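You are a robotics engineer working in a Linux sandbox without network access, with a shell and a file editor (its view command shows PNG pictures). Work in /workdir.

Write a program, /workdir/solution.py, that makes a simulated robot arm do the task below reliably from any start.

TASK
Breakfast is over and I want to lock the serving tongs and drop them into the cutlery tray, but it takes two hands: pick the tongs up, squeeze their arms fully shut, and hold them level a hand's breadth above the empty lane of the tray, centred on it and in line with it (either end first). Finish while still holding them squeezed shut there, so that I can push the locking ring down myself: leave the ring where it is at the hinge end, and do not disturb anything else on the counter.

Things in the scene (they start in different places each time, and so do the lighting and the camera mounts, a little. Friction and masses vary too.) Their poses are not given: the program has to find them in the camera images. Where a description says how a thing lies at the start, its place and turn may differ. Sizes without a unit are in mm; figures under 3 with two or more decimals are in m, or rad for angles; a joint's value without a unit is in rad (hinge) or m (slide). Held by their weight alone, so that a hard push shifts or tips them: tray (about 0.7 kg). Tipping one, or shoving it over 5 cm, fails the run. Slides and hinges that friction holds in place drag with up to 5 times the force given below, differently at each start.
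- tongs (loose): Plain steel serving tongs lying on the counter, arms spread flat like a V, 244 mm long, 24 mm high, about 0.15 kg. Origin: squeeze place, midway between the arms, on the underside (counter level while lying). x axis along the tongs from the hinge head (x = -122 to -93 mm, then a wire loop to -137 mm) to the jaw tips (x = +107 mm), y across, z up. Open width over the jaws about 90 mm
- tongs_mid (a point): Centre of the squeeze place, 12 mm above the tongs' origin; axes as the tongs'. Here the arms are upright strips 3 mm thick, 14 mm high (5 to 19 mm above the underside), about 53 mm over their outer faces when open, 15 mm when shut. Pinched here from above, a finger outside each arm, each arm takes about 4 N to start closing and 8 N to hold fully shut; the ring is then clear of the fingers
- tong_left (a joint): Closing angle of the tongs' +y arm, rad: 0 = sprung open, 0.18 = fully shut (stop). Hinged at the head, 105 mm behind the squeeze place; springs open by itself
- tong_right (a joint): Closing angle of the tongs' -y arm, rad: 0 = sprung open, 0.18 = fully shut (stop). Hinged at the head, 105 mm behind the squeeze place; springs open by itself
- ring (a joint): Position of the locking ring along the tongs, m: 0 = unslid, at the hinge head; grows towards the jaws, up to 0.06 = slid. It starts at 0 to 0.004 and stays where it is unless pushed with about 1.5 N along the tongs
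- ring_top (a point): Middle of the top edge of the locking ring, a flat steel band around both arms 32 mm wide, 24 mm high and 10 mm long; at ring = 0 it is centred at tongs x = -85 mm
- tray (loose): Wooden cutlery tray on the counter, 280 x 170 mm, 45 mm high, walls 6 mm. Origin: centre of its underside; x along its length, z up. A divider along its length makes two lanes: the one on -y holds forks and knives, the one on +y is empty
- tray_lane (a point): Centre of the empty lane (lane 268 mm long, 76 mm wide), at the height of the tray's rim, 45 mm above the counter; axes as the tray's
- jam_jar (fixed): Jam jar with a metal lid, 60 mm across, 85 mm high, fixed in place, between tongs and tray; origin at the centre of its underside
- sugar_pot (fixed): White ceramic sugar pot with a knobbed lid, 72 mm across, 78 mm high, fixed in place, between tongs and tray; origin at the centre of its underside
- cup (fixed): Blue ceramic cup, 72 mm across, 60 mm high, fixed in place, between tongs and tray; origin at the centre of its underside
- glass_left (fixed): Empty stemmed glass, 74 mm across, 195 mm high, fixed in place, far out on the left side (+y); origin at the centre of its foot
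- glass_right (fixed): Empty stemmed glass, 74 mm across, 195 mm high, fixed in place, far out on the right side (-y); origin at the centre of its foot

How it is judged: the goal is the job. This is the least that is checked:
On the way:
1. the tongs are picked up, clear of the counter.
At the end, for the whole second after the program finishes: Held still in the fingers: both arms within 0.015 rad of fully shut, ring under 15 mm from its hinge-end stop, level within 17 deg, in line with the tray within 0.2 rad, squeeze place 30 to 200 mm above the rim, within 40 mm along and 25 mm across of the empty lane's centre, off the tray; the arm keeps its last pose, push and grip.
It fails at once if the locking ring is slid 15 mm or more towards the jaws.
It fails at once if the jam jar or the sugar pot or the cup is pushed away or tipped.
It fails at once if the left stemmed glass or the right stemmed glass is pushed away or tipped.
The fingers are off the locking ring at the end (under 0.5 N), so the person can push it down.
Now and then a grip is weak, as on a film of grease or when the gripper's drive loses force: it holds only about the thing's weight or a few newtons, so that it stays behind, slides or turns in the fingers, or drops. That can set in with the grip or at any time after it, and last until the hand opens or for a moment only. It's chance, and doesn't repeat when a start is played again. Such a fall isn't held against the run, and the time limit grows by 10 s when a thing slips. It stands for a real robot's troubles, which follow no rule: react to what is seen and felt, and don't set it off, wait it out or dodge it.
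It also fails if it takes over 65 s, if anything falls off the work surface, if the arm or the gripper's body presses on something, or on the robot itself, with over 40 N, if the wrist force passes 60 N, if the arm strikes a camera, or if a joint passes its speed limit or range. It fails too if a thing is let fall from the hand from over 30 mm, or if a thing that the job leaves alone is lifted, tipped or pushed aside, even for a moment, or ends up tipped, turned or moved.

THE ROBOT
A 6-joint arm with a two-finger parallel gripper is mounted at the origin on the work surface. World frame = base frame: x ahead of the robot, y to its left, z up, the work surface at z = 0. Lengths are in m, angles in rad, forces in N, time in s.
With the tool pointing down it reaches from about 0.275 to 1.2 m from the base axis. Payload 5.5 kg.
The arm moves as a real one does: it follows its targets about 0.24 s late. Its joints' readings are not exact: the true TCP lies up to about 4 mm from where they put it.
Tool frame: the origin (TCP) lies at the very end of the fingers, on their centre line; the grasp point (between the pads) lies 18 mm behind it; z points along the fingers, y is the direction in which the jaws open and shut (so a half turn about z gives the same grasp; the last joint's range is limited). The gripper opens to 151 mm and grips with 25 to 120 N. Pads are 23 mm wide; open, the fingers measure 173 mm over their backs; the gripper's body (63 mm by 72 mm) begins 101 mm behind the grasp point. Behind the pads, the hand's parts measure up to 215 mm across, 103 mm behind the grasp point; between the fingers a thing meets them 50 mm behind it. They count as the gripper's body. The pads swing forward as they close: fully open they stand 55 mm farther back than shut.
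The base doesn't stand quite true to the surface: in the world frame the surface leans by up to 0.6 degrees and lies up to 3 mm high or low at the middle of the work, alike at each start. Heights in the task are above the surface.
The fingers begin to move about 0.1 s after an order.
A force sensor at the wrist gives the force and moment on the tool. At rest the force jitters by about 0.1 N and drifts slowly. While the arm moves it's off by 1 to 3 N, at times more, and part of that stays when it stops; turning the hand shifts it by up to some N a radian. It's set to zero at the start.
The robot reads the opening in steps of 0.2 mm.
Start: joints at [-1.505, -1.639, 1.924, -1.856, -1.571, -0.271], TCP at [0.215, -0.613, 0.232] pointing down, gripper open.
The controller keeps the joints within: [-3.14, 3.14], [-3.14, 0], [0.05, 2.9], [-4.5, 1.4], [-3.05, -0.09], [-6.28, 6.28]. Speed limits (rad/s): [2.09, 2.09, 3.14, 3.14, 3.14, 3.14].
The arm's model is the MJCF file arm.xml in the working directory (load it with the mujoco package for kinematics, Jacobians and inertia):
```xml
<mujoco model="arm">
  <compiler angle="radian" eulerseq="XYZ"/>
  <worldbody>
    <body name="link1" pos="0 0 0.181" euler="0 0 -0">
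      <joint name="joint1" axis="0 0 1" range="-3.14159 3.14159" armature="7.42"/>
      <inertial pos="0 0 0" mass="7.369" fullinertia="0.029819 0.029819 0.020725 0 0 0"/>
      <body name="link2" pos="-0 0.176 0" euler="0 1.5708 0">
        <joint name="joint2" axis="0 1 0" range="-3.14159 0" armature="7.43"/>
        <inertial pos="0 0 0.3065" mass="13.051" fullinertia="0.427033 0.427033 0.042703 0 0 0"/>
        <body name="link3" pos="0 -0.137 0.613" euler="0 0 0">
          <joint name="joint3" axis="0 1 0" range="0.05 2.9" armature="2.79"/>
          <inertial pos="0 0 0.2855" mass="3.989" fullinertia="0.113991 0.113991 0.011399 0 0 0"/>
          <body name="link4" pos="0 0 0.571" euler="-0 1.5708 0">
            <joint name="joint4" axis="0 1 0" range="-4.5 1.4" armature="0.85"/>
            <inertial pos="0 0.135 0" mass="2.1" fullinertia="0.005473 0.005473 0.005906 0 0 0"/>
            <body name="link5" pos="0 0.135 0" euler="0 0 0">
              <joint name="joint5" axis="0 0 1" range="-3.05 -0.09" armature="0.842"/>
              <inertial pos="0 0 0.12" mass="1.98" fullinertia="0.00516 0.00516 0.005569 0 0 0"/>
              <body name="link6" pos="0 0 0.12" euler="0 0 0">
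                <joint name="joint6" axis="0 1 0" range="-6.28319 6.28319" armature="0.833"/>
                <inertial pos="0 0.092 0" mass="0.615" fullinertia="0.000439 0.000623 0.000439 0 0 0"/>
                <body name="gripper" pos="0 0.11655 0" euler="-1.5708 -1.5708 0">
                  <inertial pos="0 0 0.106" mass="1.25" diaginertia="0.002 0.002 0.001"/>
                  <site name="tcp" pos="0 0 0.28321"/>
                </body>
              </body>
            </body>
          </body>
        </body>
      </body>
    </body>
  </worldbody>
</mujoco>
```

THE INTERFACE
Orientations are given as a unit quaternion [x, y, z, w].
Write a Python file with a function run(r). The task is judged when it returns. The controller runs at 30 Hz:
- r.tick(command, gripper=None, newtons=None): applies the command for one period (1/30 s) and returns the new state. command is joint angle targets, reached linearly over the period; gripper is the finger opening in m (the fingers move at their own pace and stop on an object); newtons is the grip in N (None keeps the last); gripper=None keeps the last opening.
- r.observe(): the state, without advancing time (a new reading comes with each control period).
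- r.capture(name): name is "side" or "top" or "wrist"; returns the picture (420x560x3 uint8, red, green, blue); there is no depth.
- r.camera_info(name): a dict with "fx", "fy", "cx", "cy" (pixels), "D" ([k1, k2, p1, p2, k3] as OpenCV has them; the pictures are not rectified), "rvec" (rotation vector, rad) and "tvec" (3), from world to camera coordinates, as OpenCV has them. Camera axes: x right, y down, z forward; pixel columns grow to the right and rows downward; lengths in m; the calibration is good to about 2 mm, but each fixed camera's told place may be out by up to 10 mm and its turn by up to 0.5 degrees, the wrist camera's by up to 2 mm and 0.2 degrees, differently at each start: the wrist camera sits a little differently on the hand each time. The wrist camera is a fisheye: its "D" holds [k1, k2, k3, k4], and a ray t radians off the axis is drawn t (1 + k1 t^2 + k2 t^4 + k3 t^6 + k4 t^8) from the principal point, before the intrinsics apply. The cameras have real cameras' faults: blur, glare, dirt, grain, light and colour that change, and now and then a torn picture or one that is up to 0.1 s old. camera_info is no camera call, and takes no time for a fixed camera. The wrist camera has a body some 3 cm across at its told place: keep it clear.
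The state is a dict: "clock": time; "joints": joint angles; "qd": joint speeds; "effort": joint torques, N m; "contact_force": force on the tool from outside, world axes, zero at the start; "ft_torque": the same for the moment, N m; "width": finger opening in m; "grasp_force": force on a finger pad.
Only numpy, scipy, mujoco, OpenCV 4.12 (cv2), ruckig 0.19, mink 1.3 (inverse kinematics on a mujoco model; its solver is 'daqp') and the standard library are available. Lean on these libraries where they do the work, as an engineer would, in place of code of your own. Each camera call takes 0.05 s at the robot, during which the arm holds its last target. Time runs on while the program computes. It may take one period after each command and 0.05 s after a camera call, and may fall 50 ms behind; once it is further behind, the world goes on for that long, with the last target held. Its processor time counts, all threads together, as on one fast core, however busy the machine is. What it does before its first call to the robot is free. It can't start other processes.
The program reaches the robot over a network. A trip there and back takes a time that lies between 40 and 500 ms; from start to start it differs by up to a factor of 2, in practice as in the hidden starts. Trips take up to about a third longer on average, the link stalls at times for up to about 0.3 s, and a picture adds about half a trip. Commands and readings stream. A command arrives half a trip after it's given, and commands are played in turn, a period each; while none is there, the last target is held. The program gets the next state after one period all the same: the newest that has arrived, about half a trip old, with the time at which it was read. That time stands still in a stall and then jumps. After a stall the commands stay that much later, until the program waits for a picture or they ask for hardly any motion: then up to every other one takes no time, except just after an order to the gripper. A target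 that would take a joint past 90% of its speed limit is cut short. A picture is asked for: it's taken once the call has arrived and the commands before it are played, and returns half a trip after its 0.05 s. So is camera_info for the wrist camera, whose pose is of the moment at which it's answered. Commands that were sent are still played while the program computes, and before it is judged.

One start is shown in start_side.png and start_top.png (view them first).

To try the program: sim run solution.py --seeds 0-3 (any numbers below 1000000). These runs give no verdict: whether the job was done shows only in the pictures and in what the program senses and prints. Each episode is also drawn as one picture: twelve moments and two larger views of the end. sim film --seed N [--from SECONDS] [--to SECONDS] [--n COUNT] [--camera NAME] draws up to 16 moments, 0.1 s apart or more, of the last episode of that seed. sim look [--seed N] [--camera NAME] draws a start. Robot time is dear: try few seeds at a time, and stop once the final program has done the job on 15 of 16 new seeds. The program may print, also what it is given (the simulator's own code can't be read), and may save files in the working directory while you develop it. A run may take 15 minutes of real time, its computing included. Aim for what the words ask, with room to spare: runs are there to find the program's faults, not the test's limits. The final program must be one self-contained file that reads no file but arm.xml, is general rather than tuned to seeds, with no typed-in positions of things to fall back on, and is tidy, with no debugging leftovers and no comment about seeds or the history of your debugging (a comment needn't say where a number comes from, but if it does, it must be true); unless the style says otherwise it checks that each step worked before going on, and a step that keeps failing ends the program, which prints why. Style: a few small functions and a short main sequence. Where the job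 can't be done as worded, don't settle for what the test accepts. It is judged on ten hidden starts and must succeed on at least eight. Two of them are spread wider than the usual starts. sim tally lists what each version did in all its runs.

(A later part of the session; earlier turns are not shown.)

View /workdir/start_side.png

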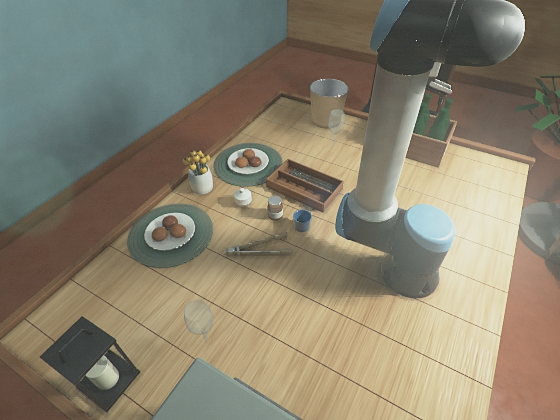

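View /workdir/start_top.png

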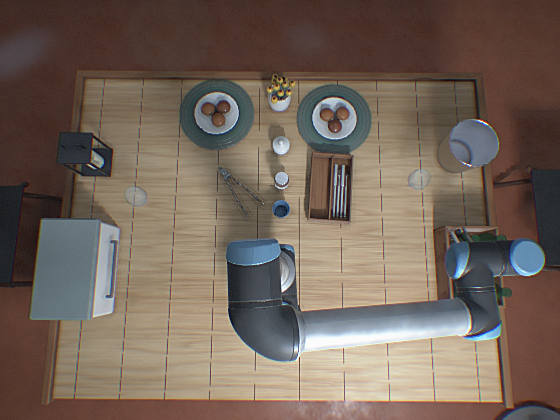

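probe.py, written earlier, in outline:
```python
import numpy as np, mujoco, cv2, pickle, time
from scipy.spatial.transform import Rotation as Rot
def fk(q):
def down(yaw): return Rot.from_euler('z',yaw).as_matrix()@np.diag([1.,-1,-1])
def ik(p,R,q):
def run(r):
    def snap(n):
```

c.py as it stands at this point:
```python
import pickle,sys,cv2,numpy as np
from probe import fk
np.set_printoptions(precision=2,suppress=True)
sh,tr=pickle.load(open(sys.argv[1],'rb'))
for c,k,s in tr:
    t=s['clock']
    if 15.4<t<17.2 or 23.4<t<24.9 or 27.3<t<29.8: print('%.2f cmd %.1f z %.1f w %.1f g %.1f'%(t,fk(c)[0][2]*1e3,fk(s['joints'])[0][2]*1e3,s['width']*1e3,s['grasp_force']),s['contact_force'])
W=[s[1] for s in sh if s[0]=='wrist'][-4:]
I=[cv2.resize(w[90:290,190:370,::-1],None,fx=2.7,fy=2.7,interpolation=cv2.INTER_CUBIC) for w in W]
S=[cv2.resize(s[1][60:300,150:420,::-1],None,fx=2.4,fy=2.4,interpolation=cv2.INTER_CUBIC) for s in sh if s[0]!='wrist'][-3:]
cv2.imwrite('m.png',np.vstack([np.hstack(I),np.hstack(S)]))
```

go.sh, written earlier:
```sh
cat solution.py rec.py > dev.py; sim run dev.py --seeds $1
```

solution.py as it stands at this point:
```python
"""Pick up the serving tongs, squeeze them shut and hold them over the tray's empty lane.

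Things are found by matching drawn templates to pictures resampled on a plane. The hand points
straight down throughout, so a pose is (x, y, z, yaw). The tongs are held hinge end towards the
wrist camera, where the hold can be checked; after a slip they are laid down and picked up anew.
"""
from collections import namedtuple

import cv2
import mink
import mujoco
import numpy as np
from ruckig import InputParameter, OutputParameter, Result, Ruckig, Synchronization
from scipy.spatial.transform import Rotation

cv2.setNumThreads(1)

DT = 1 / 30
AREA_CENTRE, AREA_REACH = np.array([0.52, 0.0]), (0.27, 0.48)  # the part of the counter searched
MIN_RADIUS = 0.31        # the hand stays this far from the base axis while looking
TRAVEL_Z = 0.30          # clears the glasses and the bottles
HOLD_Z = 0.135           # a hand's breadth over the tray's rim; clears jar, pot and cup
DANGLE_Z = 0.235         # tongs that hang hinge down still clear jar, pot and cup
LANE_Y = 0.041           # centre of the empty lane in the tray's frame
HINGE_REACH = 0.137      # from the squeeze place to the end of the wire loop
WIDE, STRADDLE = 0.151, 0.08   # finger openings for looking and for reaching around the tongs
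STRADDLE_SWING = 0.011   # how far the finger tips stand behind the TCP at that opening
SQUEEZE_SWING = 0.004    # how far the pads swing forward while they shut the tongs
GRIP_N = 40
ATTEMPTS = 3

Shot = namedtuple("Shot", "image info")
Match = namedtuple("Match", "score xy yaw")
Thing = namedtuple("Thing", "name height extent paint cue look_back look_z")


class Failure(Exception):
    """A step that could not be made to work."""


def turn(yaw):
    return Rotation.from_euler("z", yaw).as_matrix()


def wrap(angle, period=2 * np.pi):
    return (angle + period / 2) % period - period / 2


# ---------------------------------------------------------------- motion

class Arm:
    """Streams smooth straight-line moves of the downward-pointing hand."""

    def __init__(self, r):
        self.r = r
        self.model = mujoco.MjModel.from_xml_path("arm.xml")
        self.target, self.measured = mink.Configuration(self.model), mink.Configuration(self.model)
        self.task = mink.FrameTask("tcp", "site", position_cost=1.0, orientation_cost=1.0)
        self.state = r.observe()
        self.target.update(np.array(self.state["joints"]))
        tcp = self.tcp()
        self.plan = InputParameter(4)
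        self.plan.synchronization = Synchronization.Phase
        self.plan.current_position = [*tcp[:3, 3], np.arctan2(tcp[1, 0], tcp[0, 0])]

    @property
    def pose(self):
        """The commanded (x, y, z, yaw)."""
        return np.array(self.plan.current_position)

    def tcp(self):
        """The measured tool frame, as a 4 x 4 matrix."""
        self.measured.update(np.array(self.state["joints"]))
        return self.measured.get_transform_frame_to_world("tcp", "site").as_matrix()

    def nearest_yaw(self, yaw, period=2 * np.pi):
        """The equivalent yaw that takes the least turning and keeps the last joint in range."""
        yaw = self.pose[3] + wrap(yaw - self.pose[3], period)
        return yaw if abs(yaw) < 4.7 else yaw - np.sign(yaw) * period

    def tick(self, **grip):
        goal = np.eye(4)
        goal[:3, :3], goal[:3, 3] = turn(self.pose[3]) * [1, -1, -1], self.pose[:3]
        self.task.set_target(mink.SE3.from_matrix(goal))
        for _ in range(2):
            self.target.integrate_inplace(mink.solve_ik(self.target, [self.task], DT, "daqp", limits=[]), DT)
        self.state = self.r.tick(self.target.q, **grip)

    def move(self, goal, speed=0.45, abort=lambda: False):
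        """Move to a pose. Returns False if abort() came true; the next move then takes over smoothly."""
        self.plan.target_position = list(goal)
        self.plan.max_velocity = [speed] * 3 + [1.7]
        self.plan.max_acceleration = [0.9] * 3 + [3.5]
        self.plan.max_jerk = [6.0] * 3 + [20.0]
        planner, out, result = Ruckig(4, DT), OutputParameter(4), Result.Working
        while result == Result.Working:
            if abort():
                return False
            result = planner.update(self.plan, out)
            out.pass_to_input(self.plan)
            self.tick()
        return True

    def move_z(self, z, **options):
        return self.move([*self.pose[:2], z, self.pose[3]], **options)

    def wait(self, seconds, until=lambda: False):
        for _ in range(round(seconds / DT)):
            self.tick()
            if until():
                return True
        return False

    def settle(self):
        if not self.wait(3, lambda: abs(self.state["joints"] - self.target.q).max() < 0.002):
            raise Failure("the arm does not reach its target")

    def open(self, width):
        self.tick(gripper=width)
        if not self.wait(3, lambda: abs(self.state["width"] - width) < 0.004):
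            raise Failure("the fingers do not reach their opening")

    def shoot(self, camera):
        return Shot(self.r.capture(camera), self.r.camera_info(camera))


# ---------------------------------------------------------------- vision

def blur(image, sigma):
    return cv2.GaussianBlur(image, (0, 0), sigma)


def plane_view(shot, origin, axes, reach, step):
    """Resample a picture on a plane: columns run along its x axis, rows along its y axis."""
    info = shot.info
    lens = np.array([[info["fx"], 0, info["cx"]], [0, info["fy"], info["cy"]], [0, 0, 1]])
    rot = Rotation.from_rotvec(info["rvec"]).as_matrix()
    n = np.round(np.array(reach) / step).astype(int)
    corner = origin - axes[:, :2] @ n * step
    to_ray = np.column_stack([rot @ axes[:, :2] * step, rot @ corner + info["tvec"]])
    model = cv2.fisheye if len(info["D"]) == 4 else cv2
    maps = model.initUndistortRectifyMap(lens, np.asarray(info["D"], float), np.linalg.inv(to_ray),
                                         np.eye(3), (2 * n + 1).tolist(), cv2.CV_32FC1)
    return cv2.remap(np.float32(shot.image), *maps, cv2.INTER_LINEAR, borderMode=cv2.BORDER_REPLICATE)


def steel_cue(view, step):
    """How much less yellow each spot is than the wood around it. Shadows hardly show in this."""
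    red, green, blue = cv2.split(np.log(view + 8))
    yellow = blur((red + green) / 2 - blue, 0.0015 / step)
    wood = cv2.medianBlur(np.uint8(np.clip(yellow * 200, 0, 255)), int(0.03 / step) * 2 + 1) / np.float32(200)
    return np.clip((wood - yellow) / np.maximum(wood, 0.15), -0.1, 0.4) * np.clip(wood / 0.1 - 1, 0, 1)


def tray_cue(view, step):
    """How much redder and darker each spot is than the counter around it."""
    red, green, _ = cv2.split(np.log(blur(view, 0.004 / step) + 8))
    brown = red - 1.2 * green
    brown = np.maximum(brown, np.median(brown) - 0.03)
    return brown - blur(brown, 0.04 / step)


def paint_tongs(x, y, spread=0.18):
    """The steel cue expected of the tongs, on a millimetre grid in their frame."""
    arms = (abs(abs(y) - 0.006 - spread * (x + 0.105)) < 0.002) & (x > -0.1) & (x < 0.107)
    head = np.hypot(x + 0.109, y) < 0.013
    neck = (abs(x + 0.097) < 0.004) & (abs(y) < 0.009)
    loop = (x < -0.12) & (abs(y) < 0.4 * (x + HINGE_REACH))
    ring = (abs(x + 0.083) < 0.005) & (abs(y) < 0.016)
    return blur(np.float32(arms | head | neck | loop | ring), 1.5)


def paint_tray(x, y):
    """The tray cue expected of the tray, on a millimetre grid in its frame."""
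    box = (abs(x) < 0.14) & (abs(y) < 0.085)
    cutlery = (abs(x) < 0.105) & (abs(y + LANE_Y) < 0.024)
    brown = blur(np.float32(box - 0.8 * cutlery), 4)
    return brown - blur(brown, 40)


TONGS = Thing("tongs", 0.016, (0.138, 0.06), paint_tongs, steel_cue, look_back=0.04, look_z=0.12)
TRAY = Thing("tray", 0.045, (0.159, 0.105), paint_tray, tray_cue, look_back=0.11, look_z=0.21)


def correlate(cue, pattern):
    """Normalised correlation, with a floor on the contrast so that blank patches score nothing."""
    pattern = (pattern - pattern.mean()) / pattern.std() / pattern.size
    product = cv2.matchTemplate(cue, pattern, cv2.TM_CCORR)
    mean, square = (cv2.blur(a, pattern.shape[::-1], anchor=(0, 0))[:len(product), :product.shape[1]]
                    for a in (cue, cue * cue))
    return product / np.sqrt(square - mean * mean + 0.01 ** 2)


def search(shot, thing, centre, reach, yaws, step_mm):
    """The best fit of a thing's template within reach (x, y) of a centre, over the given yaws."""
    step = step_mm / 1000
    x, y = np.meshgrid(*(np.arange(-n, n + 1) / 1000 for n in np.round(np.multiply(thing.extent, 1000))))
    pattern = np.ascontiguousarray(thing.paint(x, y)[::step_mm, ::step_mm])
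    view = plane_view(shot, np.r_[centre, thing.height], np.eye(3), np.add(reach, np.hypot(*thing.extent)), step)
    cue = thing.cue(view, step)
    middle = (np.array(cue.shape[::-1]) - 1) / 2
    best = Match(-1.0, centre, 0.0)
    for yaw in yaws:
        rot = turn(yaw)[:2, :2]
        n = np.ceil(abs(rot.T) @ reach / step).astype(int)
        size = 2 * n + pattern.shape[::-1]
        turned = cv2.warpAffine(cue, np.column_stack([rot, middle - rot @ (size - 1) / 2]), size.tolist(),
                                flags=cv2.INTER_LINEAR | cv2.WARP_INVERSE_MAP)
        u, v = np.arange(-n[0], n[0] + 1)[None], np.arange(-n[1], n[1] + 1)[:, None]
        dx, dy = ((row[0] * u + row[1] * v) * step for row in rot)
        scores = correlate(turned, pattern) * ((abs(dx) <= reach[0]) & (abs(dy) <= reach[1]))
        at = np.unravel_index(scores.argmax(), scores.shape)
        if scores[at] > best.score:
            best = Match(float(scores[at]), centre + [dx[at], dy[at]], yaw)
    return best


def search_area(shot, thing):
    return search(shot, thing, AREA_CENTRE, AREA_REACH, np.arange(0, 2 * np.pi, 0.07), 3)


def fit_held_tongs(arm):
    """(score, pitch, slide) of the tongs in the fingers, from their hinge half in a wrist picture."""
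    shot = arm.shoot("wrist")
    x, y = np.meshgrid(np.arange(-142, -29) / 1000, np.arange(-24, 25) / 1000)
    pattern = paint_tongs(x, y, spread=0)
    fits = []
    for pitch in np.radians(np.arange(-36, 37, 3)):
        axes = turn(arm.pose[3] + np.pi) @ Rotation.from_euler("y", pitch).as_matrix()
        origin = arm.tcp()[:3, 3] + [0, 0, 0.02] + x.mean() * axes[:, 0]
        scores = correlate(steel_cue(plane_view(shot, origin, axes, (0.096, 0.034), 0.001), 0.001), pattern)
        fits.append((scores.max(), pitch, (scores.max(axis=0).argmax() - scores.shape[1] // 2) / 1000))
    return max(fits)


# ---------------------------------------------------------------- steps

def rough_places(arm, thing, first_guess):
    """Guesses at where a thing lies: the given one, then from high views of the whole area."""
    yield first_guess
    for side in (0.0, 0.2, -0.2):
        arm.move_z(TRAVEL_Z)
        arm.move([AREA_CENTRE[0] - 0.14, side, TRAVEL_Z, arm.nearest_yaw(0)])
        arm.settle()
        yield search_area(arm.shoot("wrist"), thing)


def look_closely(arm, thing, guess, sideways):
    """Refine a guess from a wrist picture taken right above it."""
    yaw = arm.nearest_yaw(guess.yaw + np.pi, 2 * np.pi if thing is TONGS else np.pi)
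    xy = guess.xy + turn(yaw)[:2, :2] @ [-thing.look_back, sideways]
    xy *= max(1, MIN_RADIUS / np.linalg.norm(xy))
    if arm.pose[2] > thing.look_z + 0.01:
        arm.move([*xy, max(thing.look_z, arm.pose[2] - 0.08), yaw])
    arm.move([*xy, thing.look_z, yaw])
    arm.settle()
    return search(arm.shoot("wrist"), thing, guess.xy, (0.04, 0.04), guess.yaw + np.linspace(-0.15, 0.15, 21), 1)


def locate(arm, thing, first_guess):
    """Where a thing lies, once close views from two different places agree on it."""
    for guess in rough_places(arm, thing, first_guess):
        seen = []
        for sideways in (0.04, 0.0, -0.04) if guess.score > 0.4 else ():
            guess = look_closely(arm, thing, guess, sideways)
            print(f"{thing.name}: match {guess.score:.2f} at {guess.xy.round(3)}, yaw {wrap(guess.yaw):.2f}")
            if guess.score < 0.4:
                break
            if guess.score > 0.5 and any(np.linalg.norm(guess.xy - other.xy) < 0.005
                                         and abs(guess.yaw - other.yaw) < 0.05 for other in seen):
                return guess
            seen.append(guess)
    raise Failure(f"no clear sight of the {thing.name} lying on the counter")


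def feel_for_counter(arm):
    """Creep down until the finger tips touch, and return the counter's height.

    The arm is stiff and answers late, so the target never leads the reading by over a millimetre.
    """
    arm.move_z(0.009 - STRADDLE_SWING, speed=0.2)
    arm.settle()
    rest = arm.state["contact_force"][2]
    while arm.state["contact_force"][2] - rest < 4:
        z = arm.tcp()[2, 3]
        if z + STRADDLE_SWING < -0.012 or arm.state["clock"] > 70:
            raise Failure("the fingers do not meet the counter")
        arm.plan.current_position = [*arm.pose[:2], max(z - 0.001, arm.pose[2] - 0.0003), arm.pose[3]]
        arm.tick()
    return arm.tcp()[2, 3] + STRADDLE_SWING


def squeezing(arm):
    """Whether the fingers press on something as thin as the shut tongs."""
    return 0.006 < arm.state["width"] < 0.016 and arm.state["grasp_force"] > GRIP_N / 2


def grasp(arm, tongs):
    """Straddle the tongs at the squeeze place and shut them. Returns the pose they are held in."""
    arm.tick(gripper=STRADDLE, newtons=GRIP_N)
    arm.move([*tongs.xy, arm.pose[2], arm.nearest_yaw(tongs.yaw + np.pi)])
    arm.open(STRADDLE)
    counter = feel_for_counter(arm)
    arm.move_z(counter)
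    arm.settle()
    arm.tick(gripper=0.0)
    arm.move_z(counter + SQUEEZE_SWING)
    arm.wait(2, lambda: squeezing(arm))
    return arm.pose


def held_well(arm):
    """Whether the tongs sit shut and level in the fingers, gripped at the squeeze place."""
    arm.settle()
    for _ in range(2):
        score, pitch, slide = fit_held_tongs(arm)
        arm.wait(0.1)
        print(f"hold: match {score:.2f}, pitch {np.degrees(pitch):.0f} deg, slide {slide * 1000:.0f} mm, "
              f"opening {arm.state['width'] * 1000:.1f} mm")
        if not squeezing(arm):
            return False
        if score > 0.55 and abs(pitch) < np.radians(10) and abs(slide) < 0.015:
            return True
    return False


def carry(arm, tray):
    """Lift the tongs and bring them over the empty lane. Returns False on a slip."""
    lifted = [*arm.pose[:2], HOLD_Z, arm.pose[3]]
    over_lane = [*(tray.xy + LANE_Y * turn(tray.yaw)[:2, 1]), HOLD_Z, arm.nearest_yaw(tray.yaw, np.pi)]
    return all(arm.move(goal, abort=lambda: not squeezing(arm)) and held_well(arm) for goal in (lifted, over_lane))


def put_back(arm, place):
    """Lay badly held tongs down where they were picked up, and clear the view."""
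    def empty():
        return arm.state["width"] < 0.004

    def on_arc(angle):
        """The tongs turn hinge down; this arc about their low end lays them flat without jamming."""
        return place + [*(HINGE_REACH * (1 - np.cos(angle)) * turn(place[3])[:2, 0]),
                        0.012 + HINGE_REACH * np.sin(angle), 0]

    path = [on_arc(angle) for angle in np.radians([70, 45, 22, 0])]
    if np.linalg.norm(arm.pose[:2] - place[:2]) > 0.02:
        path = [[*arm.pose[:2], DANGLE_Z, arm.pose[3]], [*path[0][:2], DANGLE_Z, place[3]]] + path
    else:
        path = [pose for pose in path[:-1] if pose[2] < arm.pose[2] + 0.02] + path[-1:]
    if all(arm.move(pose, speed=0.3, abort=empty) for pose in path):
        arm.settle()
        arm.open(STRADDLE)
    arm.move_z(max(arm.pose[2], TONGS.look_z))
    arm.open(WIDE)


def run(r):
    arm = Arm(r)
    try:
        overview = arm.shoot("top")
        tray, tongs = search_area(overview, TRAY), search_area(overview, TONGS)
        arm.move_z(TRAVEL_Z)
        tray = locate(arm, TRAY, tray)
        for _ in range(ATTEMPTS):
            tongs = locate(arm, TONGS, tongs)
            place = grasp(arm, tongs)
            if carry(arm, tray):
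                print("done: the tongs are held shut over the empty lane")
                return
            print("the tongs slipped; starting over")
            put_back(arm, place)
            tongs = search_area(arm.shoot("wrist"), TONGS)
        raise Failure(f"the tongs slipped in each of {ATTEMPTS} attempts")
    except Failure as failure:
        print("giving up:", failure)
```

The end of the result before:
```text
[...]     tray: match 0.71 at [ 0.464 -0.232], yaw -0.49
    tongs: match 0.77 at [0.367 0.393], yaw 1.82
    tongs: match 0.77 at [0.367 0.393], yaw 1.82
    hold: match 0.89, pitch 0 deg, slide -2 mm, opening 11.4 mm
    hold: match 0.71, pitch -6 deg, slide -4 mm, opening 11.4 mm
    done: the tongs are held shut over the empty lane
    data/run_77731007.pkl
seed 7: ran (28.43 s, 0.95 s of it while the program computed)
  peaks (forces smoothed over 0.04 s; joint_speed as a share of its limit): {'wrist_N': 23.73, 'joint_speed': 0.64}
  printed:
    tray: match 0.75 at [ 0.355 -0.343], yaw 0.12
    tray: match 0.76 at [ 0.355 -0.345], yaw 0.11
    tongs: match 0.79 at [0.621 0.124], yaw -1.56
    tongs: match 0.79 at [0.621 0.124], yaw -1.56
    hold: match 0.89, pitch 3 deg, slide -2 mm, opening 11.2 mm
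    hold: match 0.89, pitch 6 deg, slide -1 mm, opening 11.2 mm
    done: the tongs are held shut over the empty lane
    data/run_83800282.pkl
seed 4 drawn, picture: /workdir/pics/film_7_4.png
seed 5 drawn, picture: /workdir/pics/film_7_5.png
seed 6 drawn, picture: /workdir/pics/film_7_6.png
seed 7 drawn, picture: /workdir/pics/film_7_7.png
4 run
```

```bash
cd /workdir; cat > c.py <<'E'
import pickle,sys,cv2,numpy as np
from probe import fk
np.set_printoptions(precision=2,suppress=True)
rows=[]
for f in sys.argv[1:]:
    sh,tr=pickle.load(open(f,'rb'))
    print(f,'shots',[round(s[3]['clock'],1) for s in sh])
    T=np.array([s['clock'] for c,k,s in tr]); Z=np.array([fk(s['joints'])[0][2] for c,k,s in tr]); F=np.array([s['contact_force'][2] for c,k,s in tr]); Wd=np.array([s['width'] for c,k,s in tr])
    o=Wd>.07
    print(' touch z %.1f from %.1f to %.1f peak %.0f; squeeze peak %.0f at %.1f'%(Z.min()*1e3+11,T[Z<-.001][0],T[Z.argmin()],F[o].max(),F[~o].max(),T[~o][0]), 'q6',min(c[5] for c,k,s in tr),max(c[5] for c,k,s in tr))
    W=[s[1] for s in sh if s[0]=='wrist'][-6:]
    rows.append(np.hstack([cv2.resize(w[80:290,190:370,::-1],None,fx=1.8,fy=1.8,interpolation=cv2.INTER_CUBIC) for w in W]))
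cv2.imwrite('m.png',np.vstack(rows))
E
python c.py data/run_{75416050,98400023,77731007,83800282}.pkl
```

View /workdir/m.png

View /workdir/pics/film_7_5.png

```text
data/run_75416050.pkl shots [0.4, 6.2, 8.7, 12.6, 15.0, 29.1, 32.9]
 touch z -0.0 from 18.2 to 25.0 peak 25; squeeze peak 34 at 26.3 q6 -0.33308344920678645 0.7693866765317124
data/run_98400023.pkl shots [0.5, 6.4, 9.1, 13.8, 16.4, 31.3, 35.5]
 touch z -0.0 from 19.8 to 27.1 peak 25; squeeze peak 24 at 28.5 q6 -0.49281590706163897 3.610273198100791
data/run_77731007.pkl shots [0.3, 4.7, 6.8, 10.6, 12.7, 22.6, 26.2]
 touch z 3.7 from 15.5 to 19.1 peak 28; squeeze peak 21 at 20.3 q6 -0.429101023341572 1.8842965026375107
data/run_83800282.pkl shots [0.3, 4.5, 6.6, 10.0, 12.1, 23.3, 26.5]
 touch z 1.6 from 15.0 to 19.7 peak 22; squeeze peak 16 at 20.8 q6 -1.7258993540652843 -0.2710079573232437
```

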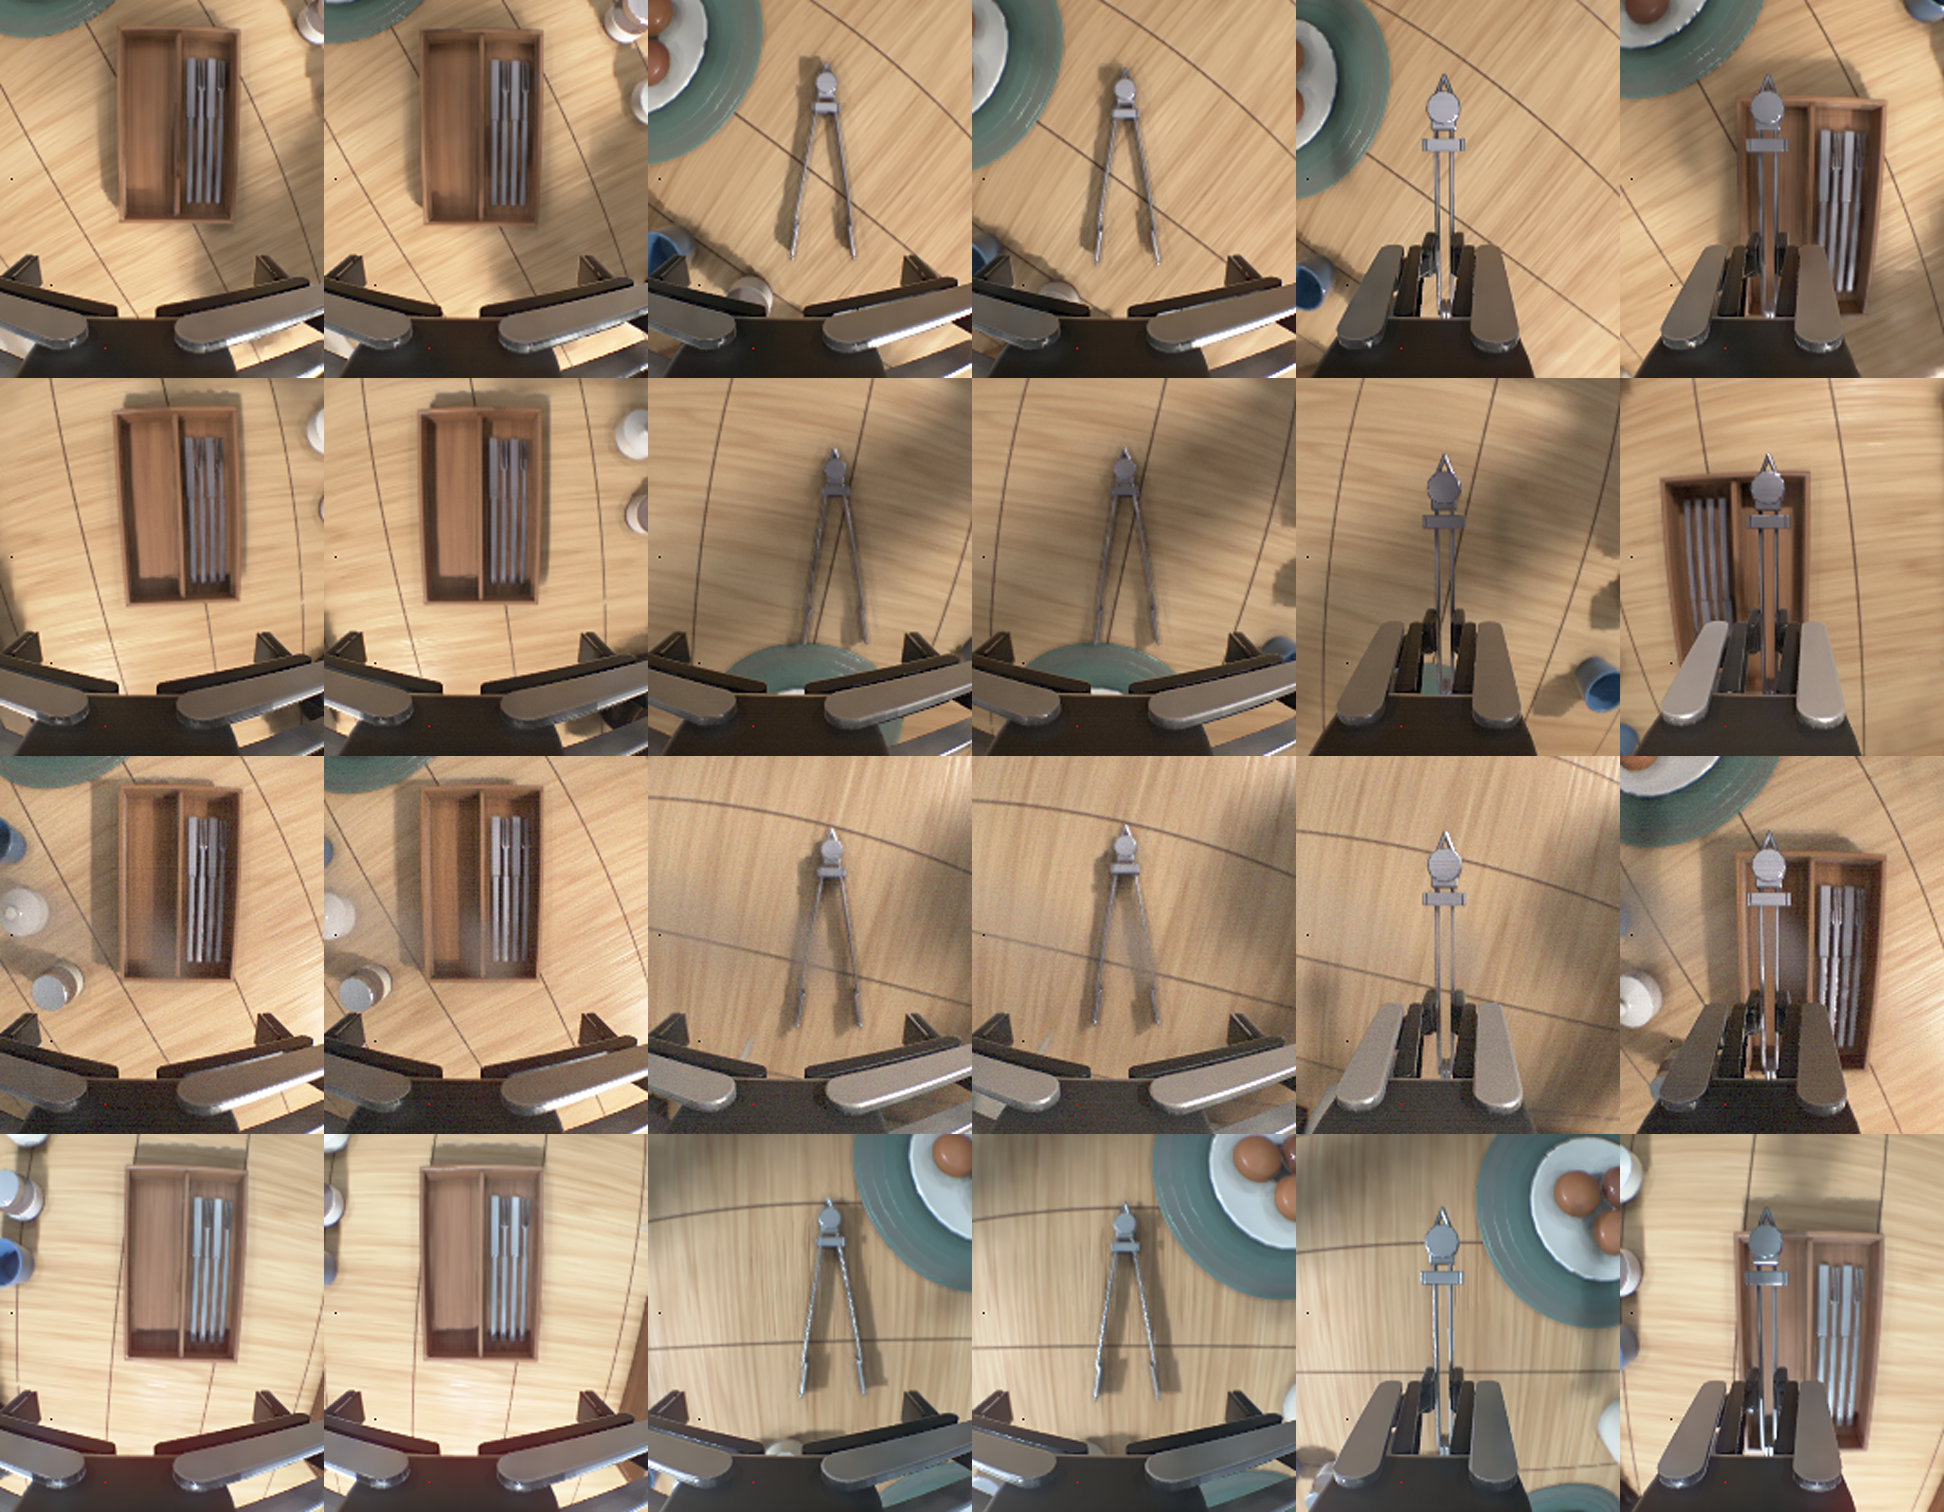

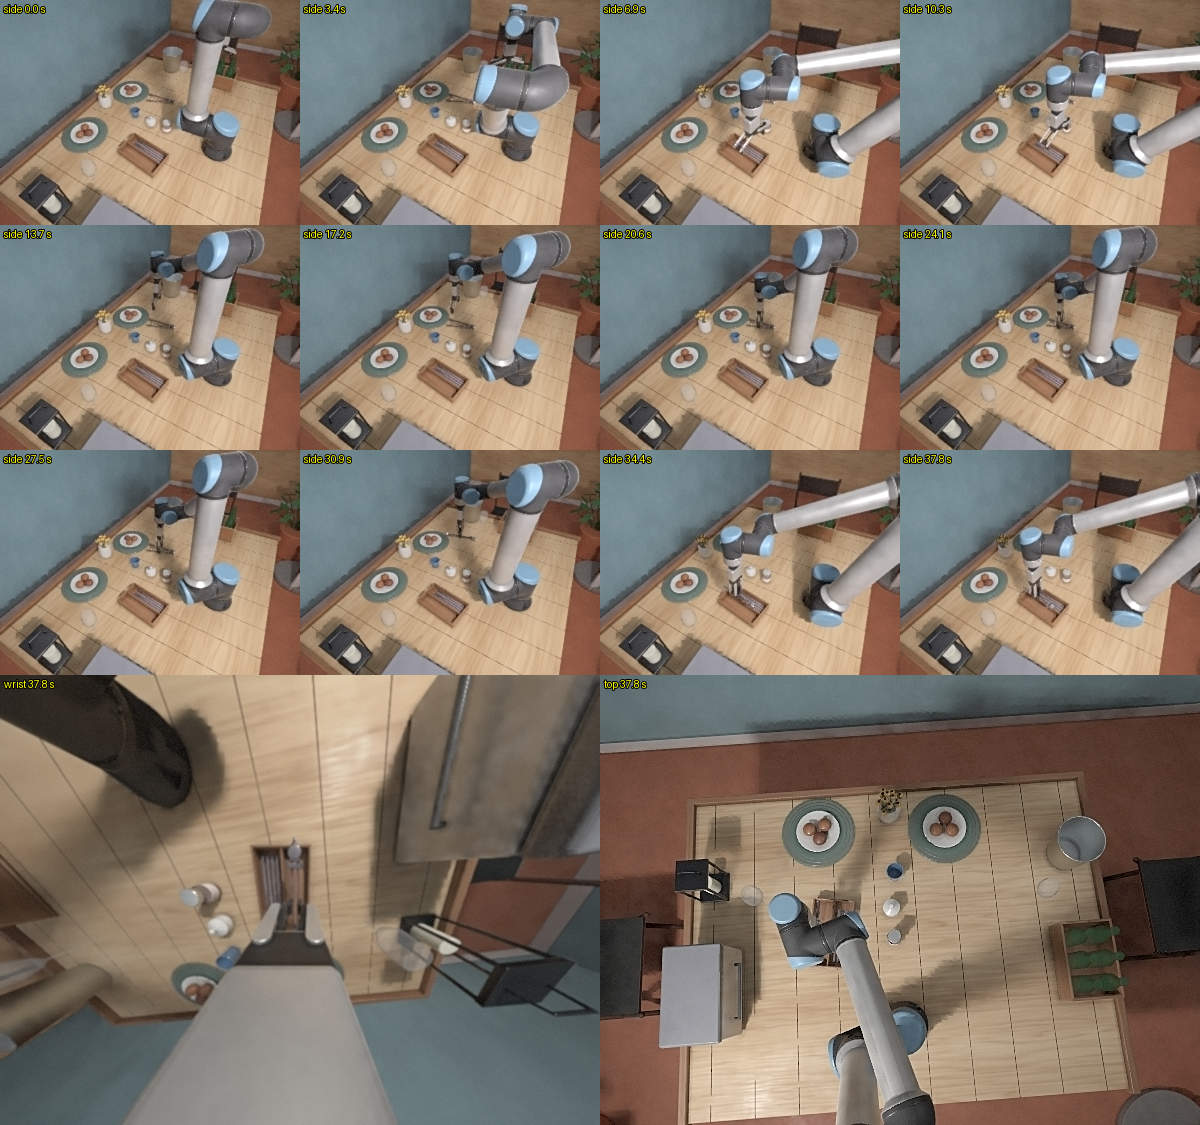

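```bash
cd /workdir; python - <<'E'
s=open('solution.py').read()
def rep(a,b):
    global s
    assert s.count(a)==1,a
    s=s.replace(a,b)
rep('''    yaw = arm.nearest_yaw(guess.yaw + np.pi, 2 * np.pi if thing is TONGS else np.pi)
''','''    yaw = arm.nearest_yaw(guess.yaw + np.pi)
''')
rep('''    if arm.pose[2] > thing.look_z + 0.01:
        arm.move([*xy, max(thing.look_z, arm.pose[2] - 0.08), yaw])
    arm.move([*xy, thing.look_z, yaw])
    arm.settle()
''','''    arm.move([*xy, thing.look_z, yaw])
''')
rep('''arm.nearest_yaw(0)])
        arm.settle()
''','''arm.nearest_yaw(0)])
''')
rep('''        return Shot(self.r.capture(camera), self.r.camera_info(camera))''','''        """Take a picture, once the arm has had time to catch up with its target."""
        self.wait(0.45 if camera == "wrist" else 0)
        return Shot(self.r.capture(camera), self.r.camera_info(camera))''')
rep('''    arm.settle()
    for _ in range(2):
        score, pitch, slide = fit_held_tongs(arm)
        arm.wait(0.1)
''','''    for _ in range(2):
        score, pitch, slide = fit_held_tongs(arm)
        arm.wait(0.1)
''')
rep("[1.7]","[1.4]"); rep("[0.9] * 3 + [3.5]","[1.2] * 3 + [4.0]"); rep("[6.0] * 3 + [20.0]","[8.0] * 3 + [25.0]")
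rep("look_back=0.11","look_back=0.09")
rep(' or arm.state["clock"] > 70','')
rep('''    while arm.state["contact_force"][2] - rest < 4:
        z = arm.tcp()[2, 3]
        if z + STRADDLE_SWING < -0.012:
            raise Failure("the fingers do not meet the counter")
''','''    for _ in range(round(20 / DT)):
        z = arm.tcp()[2, 3]
        if arm.state["contact_force"][2] - rest > 4:
            return z + STRADDLE_SWING
''')
rep('''        arm.tick()
    return arm.tcp()[2, 3] + STRADDLE_SWING
''','''        arm.tick()
    raise Failure("the fingers do not meet the counter")
''')
rep("arm.move_z(0.009 - STRADDLE_SWING, speed=0.2)","arm.move_z(0.008 - STRADDLE_SWING, speed=0.2)")
rep('''def grasp(arm, tongs):
    """Straddle the tongs at the squeeze place and shut them. Returns the pose they are held in."""''','''def grasp(arm, tongs, last_place):
    """Straddle the tongs at the squeeze place and shut them. Returns the pose they are held in."""''')
rep('''    counter = feel_for_counter(arm)
    arm.move_z(counter)
''','''    known = last_place is not None and np.linalg.norm(tongs.xy - last_place[:2]) < 0.15
    counter = last_place[2] - SQUEEZE_SWING if known else feel_for_counter(arm)
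    arm.move_z(counter, speed=0.2)
''')
rep('''        for _ in range(ATTEMPTS):''','''        place = None
        for _ in range(ATTEMPTS):''')
rep("grasp(arm, tongs)\n","grasp(arm, tongs, place)\n")
rep("[0, 0, 0.02] +","[0, 0, 0.021] +")
open('solution.py','w').write(s)
E
sh go.sh 8-15 | tee out.txt
```

```text
seed 8: ran (32.87 s, 0.89 s of it while the program computed)
  peaks (forces smoothed over 0.04 s; joint_speed as a share of its limit): {'wrist_N': 25.72, 'joint_speed': 0.72}
  printed:
    tray: match 0.80 at [0.415 0.212], yaw 0.00
    tray: match 0.78 at [0.414 0.209], yaw 0.00
    tongs: match 0.82 at [ 0.548 -0.353], yaw 1.51
    tongs: match 0.83 at [ 0.547 -0.352], yaw 1.51
    hold: match 0.91, pitch 9 deg, slide -2 mm, opening 11.2 mm
    hold: match 0.72, pitch 36 deg, slide -1 mm, opening 11.2 mm
    hold: match 0.92, pitch 6 deg, slide -1 mm, opening 11.2 mm
    done: the tongs are held shut over the empty lane
    data/run_55651005.pkl
seed 9: ran (27.49 s, 0.91 s of it while the program computed)
  peaks (forces smoothed over 0.04 s; joint_speed as a share of its limit): {'wrist_N': 27.83, 'joint_speed': 0.7}
  printed:
    tray: match 0.75 at [0.372 0.281], yaw 0.06
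    tray: match 0.77 at [0.371 0.28 ], yaw 0.06
    tongs: match 0.82 at [ 0.557 -0.273], yaw -0.68
    tongs: match 0.82 at [ 0.558 -0.271], yaw -0.67
    hold: match 0.93, pitch 9 deg, slide -4 mm, opening 11.2 mm
    hold: match 0.92, pitch 3 deg, slide -5 mm, opening 11.2 mm
    done: the tongs are held shut over the empty lane
    data/run_119844340.pkl
seed 10: ran (29.77 s, 0.91 s of it while the program computed)
  peaks (forces smoothed over 0.04 s; joint_speed as a share of its limit): {'wrist_N': 29.08, 'joint_speed': 0.63}
  printed:
    tray: match 0.81 at [ 0.433 -0.176], yaw -0.02
    tray: match 0.80 at [ 0.434 -0.175], yaw -0.01
    tongs: match 0.84 at [0.47  0.333], yaw 0.91
    tongs: match 0.84 at [0.469 0.332], yaw 0.91
    hold: match 0.91, pitch 9 deg, slide -5 mm, opening 11.2 mm
    hold: match 0.39, pitch 33 deg, slide -21 mm, opening 11.2 mm
    hold: match 0.91, pitch -3 deg, slide -3 mm, opening 11.2 mm
    done: the tongs are held shut over the empty lane
    data/run_84644448.pkl
seed 11: ran (35.27 s, 0.94 s of it while the program computed)
  peaks (forces smoothed over 0.04 s; joint_speed as a share of its limit): {'wrist_N': 34.56, 'joint_speed': 0.81}
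  printed:
    tray: match 0.72 at [0.365 0.367], yaw -0.44
    tray: match 0.71 at [0.366 0.368], yaw -0.43
    tongs: match 0.84 at [ 0.44  -0.262], yaw 1.77
    tongs: match 0.83 at [ 0.44  -0.261], yaw 1.77
    hold: match 0.93, pitch 15 deg, slide -3 mm, opening 11.4 mm
    hold: match 0.93, pitch 3 deg, slide -1 mm, opening 11.4 mm
    hold: match 0.57, pitch 36 deg, slide -6 mm, opening 11.4 mm
    hold: match 0.86, pitch 0 deg, slide -2 mm, opening 11.4 mm
    done: the tongs are held shut over the empty lane
    data/run_127919374.pkl
seed 12: ran (29.06 s, 0.94 s of it while the program computed)
  peaks (forces smoothed over 0.04 s; joint_speed as a share of its limit): {'wrist_N': 25.37, 'joint_speed': 0.61}
  printed:
    tray: match 0.75 at [ 0.513 -0.164], yaw -0.46
    tray: match 0.77 at [ 0.513 -0.164], yaw -0.46
    tongs: match 0.82 at [0.559 0.323], yaw 1.04
    tongs: match 0.81 at [0.56  0.323], yaw 1.04
    hold: match 0.92, pitch 6 deg, slide -2 mm, opening 11.2 mm
    hold: match 0.76, pitch 12 deg, slide 1 mm, opening 11.2 mm
    hold: match 0.91, pitch 6 deg, slide -1 mm, opening 11.2 mm
    done: the tongs are held shut over the empty lane
    data/run_96575929.pkl
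seed 13: stopped at 65.00 s: out of time (65.0 s, 1.53 s of it while the program computed)
  peaks (forces smoothed over 0.04 s; joint_speed as a share of its limit): {'wrist_N': 30.76, 'joint_speed': 0.67}
  printed:
    tray: match 0.80 at [ 0.524 -0.235], yaw -0.11
    tray: match 0.81 at [ 0.523 -0.234], yaw -0.11
    tongs: match 0.82 at [0.504 0.199], yaw 1.66
    tongs: match 0.83 at [0.504 0.198], yaw 1.64
    hold: match 0.86, pitch 21 deg, slide -8 mm, opening 11.2 mm
    hold: match 0.89, pitch -6 deg, slide -2 mm, opening 11.2 mm
    hold: match 0.72, pitch -27 deg, slide -12 mm, opening 11.2 mm
    hold: match 0.76, pitch -24 deg, slide -7 mm, opening 11.2 mm
    the tongs slipped; starting over
    tongs: match 0.83 at [0.505 0.202], yaw 1.64
    tongs: match 0.83 at [0.504 0.201], yaw 1.64
    hold: match 0.88, pitch 0 deg, slide -3 mm, opening 11.2 mm
    hold: match 0.65, pitch -27 deg, slide -13 mm, opening 11.2 mm
    hold: match 0.74, pitch -27 deg, slide -11 mm, opening 11.2 mm
    the tongs slipped; starting over
    data/run_74071767.pkl
seed 14: ran (32.4 s, 0.92 s of it while the program computed)
  peaks (forces smoothed over 0.04 s; joint_speed as a share of its limit): {'wrist_N': 33.43, 'joint_speed': 0.66}
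  printed:
    tray: match 0.79 at [0.513 0.212], yaw 0.15
    tray: match 0.80 at [0.512 0.213], yaw 0.17
    tongs: match 0.81 at [ 0.48  -0.185], yaw -1.05
    tongs: match 0.81 at [ 0.481 -0.183], yaw -1.03
    hold: match 0.89, pitch 6 deg, slide -5 mm, opening 11.2 mm
    hold: match 0.67, pitch 36 deg, slide 17 mm, opening 11.2 mm
    hold: match 0.91, pitch 0 deg, slide -3 mm, opening 11.2 mm
    done: the tongs are held shut over the empty lane
    data/run_86940992.pkl
seed 15: ran (31.36 s, 0.9 s of it while the program computed)
  peaks (forces smoothed over 0.04 s; joint_speed as a share of its limit): {'wrist_N': 30.71, 'joint_speed': 0.64}
  printed:
    tray: match 0.79 at [ 0.458 -0.191], yaw -0.08
    tray: match 0.79 at [ 0.459 -0.19 ], yaw -0.08
    tongs: match 0.75 at [0.49  0.237], yaw 0.10
    tongs: match 0.77 at [0.49  0.236], yaw 0.10
    hold: match 0.88, pitch 15 deg, slide -3 mm, opening 11.2 mm
    hold: match 0.89, pitch 3 deg, slide 0 mm, opening 11.2 mm
    hold: match 0.16, pitch -33 deg, slide 10 mm, opening 11.2 mm
    hold: match 0.89, pitch 3 deg, slide 0 mm, opening 11.2 mm
    done: the tongs are held shut over the empty lane
    data/run_83051280.pkl
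seed 8 drawn, picture: /workdir/pics/film_15_8.png
seed 9 drawn, picture: /workdir/pics/film_15_9.png
seed 10 drawn, picture: /workdir/pics/film_15_10.png
seed 11 drawn, picture: /workdir/pics/film_15_11.png
seed 12 drawn, picture: /workdir/pics/film_15_12.png
seed 13 drawn, picture: /workdir/pics/film_15_13.png
seed 14 drawn, picture: /workdir/pics/film_15_14.png
seed 15 drawn, picture: /workdir/pics/film_15_15.png
8 run
```

```bash
cd /workdir; cat > e.py <<'E'
import pickle,sys
from solution import *
from probe import fk
sh,tr=pickle.load(open(sys.argv[1],'rb'))
W=[s for s in sh if s[0]=='wrist' and s[3]['width']<.06]
top=[];bot=[]
for n,im,i,s in W[:6]:
    Rc=Rotation.from_rotvec(i['rvec']).as_matrix(); 
    top.append(cv2.resize(im[80:290,190:370,::-1],None,fx=1.8,fy=1.8,interpolation=cv2.INTER_CUBIC))
    c=steel_cue(np.float32(im[80:290,190:370]),.0014); bot.append(cv2.resize(np.uint8(np.dstack([(c+.1)*500]*3)),None,fx=1.8,fy=1.8))
cv2.imwrite('m.png',np.vstack([np.hstack(top),np.hstack(bot)]))
E
python e.py data/run_74071767.pkl; sim film --seed 13 --from 29 --to 44 --n 16
```

View /workdir/m.png

```text
picture: /workdir/pics/part_0_13.png
```

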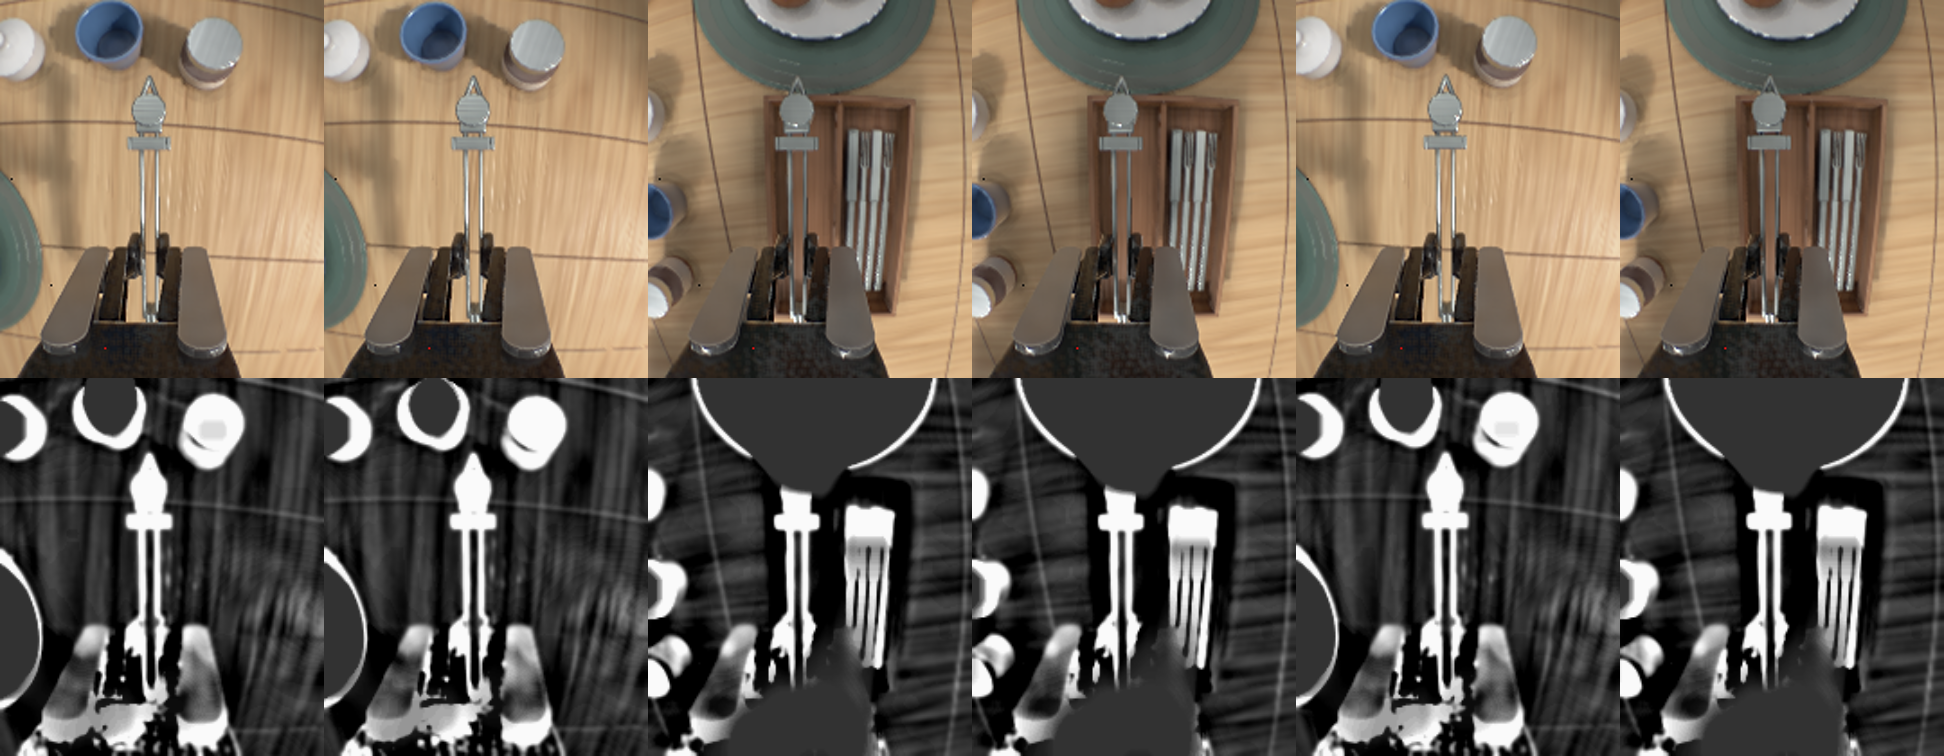

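```bash
cd /workdir; python - <<'E'
s=open('solution.py').read()
a=s.index("def fit_held_tongs"); b=s.index("# ---------------------------------------------------------------- steps")
s=s[:a]+'''def edge_field(image, floor):
    """Edge directions as doubled-angle vectors, of length near 1 wherever the slope is over floor."""
    gx, gy = (np.atleast_3d(cv2.Sobel(image, cv2.CV_32F, *order, scale=1 / 8)) for order in ((1, 0), (0, 1)))
    field = np.dstack([(gx * gx - gy * gy).sum(axis=2), (2 * gx * gy).sum(axis=2)])
    return field / ((gx * gx + gy * gy).sum(axis=2, keepdims=True) + floor ** 2)


def fit_held_tongs(shot, pose):
    """(score, pitch, slide) of the tongs in the hand, from their outline against any background."""
    x, y = np.meshgrid(np.arange(-142, -39) / 1000, np.arange(-20, 21) / 1000)
    outline = edge_field(paint_tongs(x, y, spread=0, soft=0.8), 0.15)
    outline[..., 1] *= 1
    outline *= np.where(x < -0.075, 1, np.float32(0.3))[..., None]
    outline /= np.linalg.norm(outline, axis=2).sum()
    fits = []
    for pitch in np.radians(np.arange(-36, 37, 2)):
        axes = turn(pose[3] + np.pi) @ Rotation.from_euler("y", pitch).as_matrix()
        view = plane_view(shot, pose[:3] + [0, 0, 0.021] + x.mean() * axes[:, 0], axes, (0.091, 0.028), 0.001)
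        scores = cv2.matchTemplate(edge_field(np.log(view + 8), 0.05), outline, cv2.TM_CCORR).max(axis=0)
        fits.append((scores.max(), pitch, (scores.argmax() - len(scores) // 2) / 1000))
    return max(fits)


'''.replace("    outline[..., 1] *= 1\n","")+s[b:]
s=s.replace("spread=0.18):","spread=0.18, soft=1.5):").replace("loop | ring), 1.5)","loop | ring), soft)")
s=s.replace("fit_held_tongs(arm)\n",'fit_held_tongs(arm.shoot("wrist"), arm.pose)\n')
open('solution.py','w').write(s)
E
cat > f.py <<'E'
import pickle,sys,glob,time
from solution import *
from probe import fk
def pose_of(i):
    Rc=Rotation.from_rotvec(i['rvec']).as_matrix(); c=-Rc.T@i['tvec']
    m=np.array([[0,-0.9539,-0.3002],[1,0.0006,-0.0017],[0.0018,-0.3002,0.9539]])
    R=Rc.T@m.T; return np.r_[c-R@[0.0809,0.0107,-0.2223],np.arctan2(R[1,0],R[0,0])]
if __name__=='__main__':
  for f in sorted(glob.glob('data/run*')):
    sh,tr=pickle.load(open(f,'rb')); o=[]
    for n,im,i,s in sh:
        if n=='wrist' and s['width']<.06:
            t=time.process_time(); a,b,c=fit_held_tongs(Shot(im,i),pose_of(i)); o.append('%.2f %3.0f %3.0f'%(a,np.degrees(b),c*1e3)); dt=time.process_time()-t
    neg=[fit_held_tongs(Shot(im,i),pose_of(i))[0] for n,im,i,s in sh[1:5:2] if n=='wrist']
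    print(f[9:],' | '.join(o),'  neg',np.round(neg,2))
  print(dt)
E
python f.py
```

```text
119844340.pkl 0.62  -2  -3 | 0.58  -4  -4   neg [0.34 0.2 ]
127919374.pkl 0.64  -2  -2 | 0.64  -2  -2 | 0.57  -2  -2 | 0.57  -2  -2   neg [0.36 0.25]
55651005.pkl 0.61  -2  -2 | 0.66  -2  -2 | 0.66  -2  -2   neg [0.35 0.25]
74071767.pkl 0.59  -4  -2 | 0.59  -4  -2 | 0.68  -6  -2 | 0.69  -6  -2 | 0.59  -4  -3 | 0.65  -6  -3 | 0.66  -6  -3   neg [0.37 0.25]
75416050.pkl 0.62  -2  -1 | 0.69  -2  -1   neg [0.21 0.23]
77731007.pkl 0.54  -6  -3 | 0.64  -6  -3   neg [0.19 0.18]
83051280.pkl 0.58   0   0 | 0.58   0   0 | 0.70  -2   0 | 0.70  -2   0   neg [0.36 0.18]
83800282.pkl 0.65  -2  -2 | 0.54  -2  -2   neg [0.22 0.25]
84537585.pkl 0.64  -6  -3 | 0.58  -6  -3 | 0.57  -4  -2   neg [0.32 0.45]
84644448.pkl 0.63  -6  -4 | 0.60  -6  -4 | 0.60  -6  -4   neg [0.34 0.22]
86940992.pkl 0.57  -4  -4 | 0.62  -4  -4 | 0.64  -4  -4   neg [0.36 0.19]
96575929.pkl 0.56   0  -1 | 0.63  -4  -2 | 0.63  -4  -2   neg [0.37 0.21]
98400023.pkl 0.65  -4  -2 | 0.60  -6  -3   neg [0.2  0.16]
0.06986760400000058
```

```bash
cd /workdir; sed -i 's/np.hypot(x + 0.109, y) < 0.013/np.hypot(x + 0.11, y) < 0.012/; s/abs(x + 0.083) < 0.005/abs(x + 0.084) < 0.005/; s/score > 0.55 and abs(pitch) < np.radians(10)/score > 0.42 and abs(pitch) < np.radians(11)/' solution.py; python f.py
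```

```text
119844340.pkl 0.62   2  -2 | 0.61   2  -2   neg [0.35 0.19]
127919374.pkl 0.63   0  -1 | 0.63   0  -1 | 0.59   0  -1 | 0.58   0  -1   neg [0.38 0.26]
55651005.pkl 0.60   0  -1 | 0.67   0  -1 | 0.67   0  -1   neg [0.36 0.27]
74071767.pkl 0.59  -4  -1 | 0.59  -4  -1 | 0.71  -4  -1 | 0.71  -4  -1 | 0.59  -4  -2 | 0.67  -4  -2 | 0.68  -4  -2   neg [0.39 0.26]
75416050.pkl 0.61   0   0 | 0.69   0   0   neg [0.2  0.22]
77731007.pkl 0.54  -4  -2 | 0.64  -6  -2   neg [0.2 0.2]
83051280.pkl 0.57   0   1 | 0.57   0   1 | 0.70   0   1 | 0.71   0   1   neg [0.37 0.18]
83800282.pkl 0.67   0  -1 | 0.55  -2  -1   neg [0.23 0.29]
84537585.pkl 0.62  -6  -2 | 0.57  -4  -1 | 0.59  -4  -1   neg [0.33 0.47]
84644448.pkl 0.61  -6  -3 | 0.60  -6  -3 | 0.60  -6  -3   neg [0.35 0.21]
86940992.pkl 0.58   0  -2 | 0.66  -2  -3 | 0.67  -2  -3   neg [0.37 0.2 ]
96575929.pkl 0.54   2   0 | 0.65   2  -1 | 0.65   2  -1   neg [0.38 0.2 ]
98400023.pkl 0.65  -4  -1 | 0.61  -4  -1   neg [0.2  0.16]
0.07490241799999975
```

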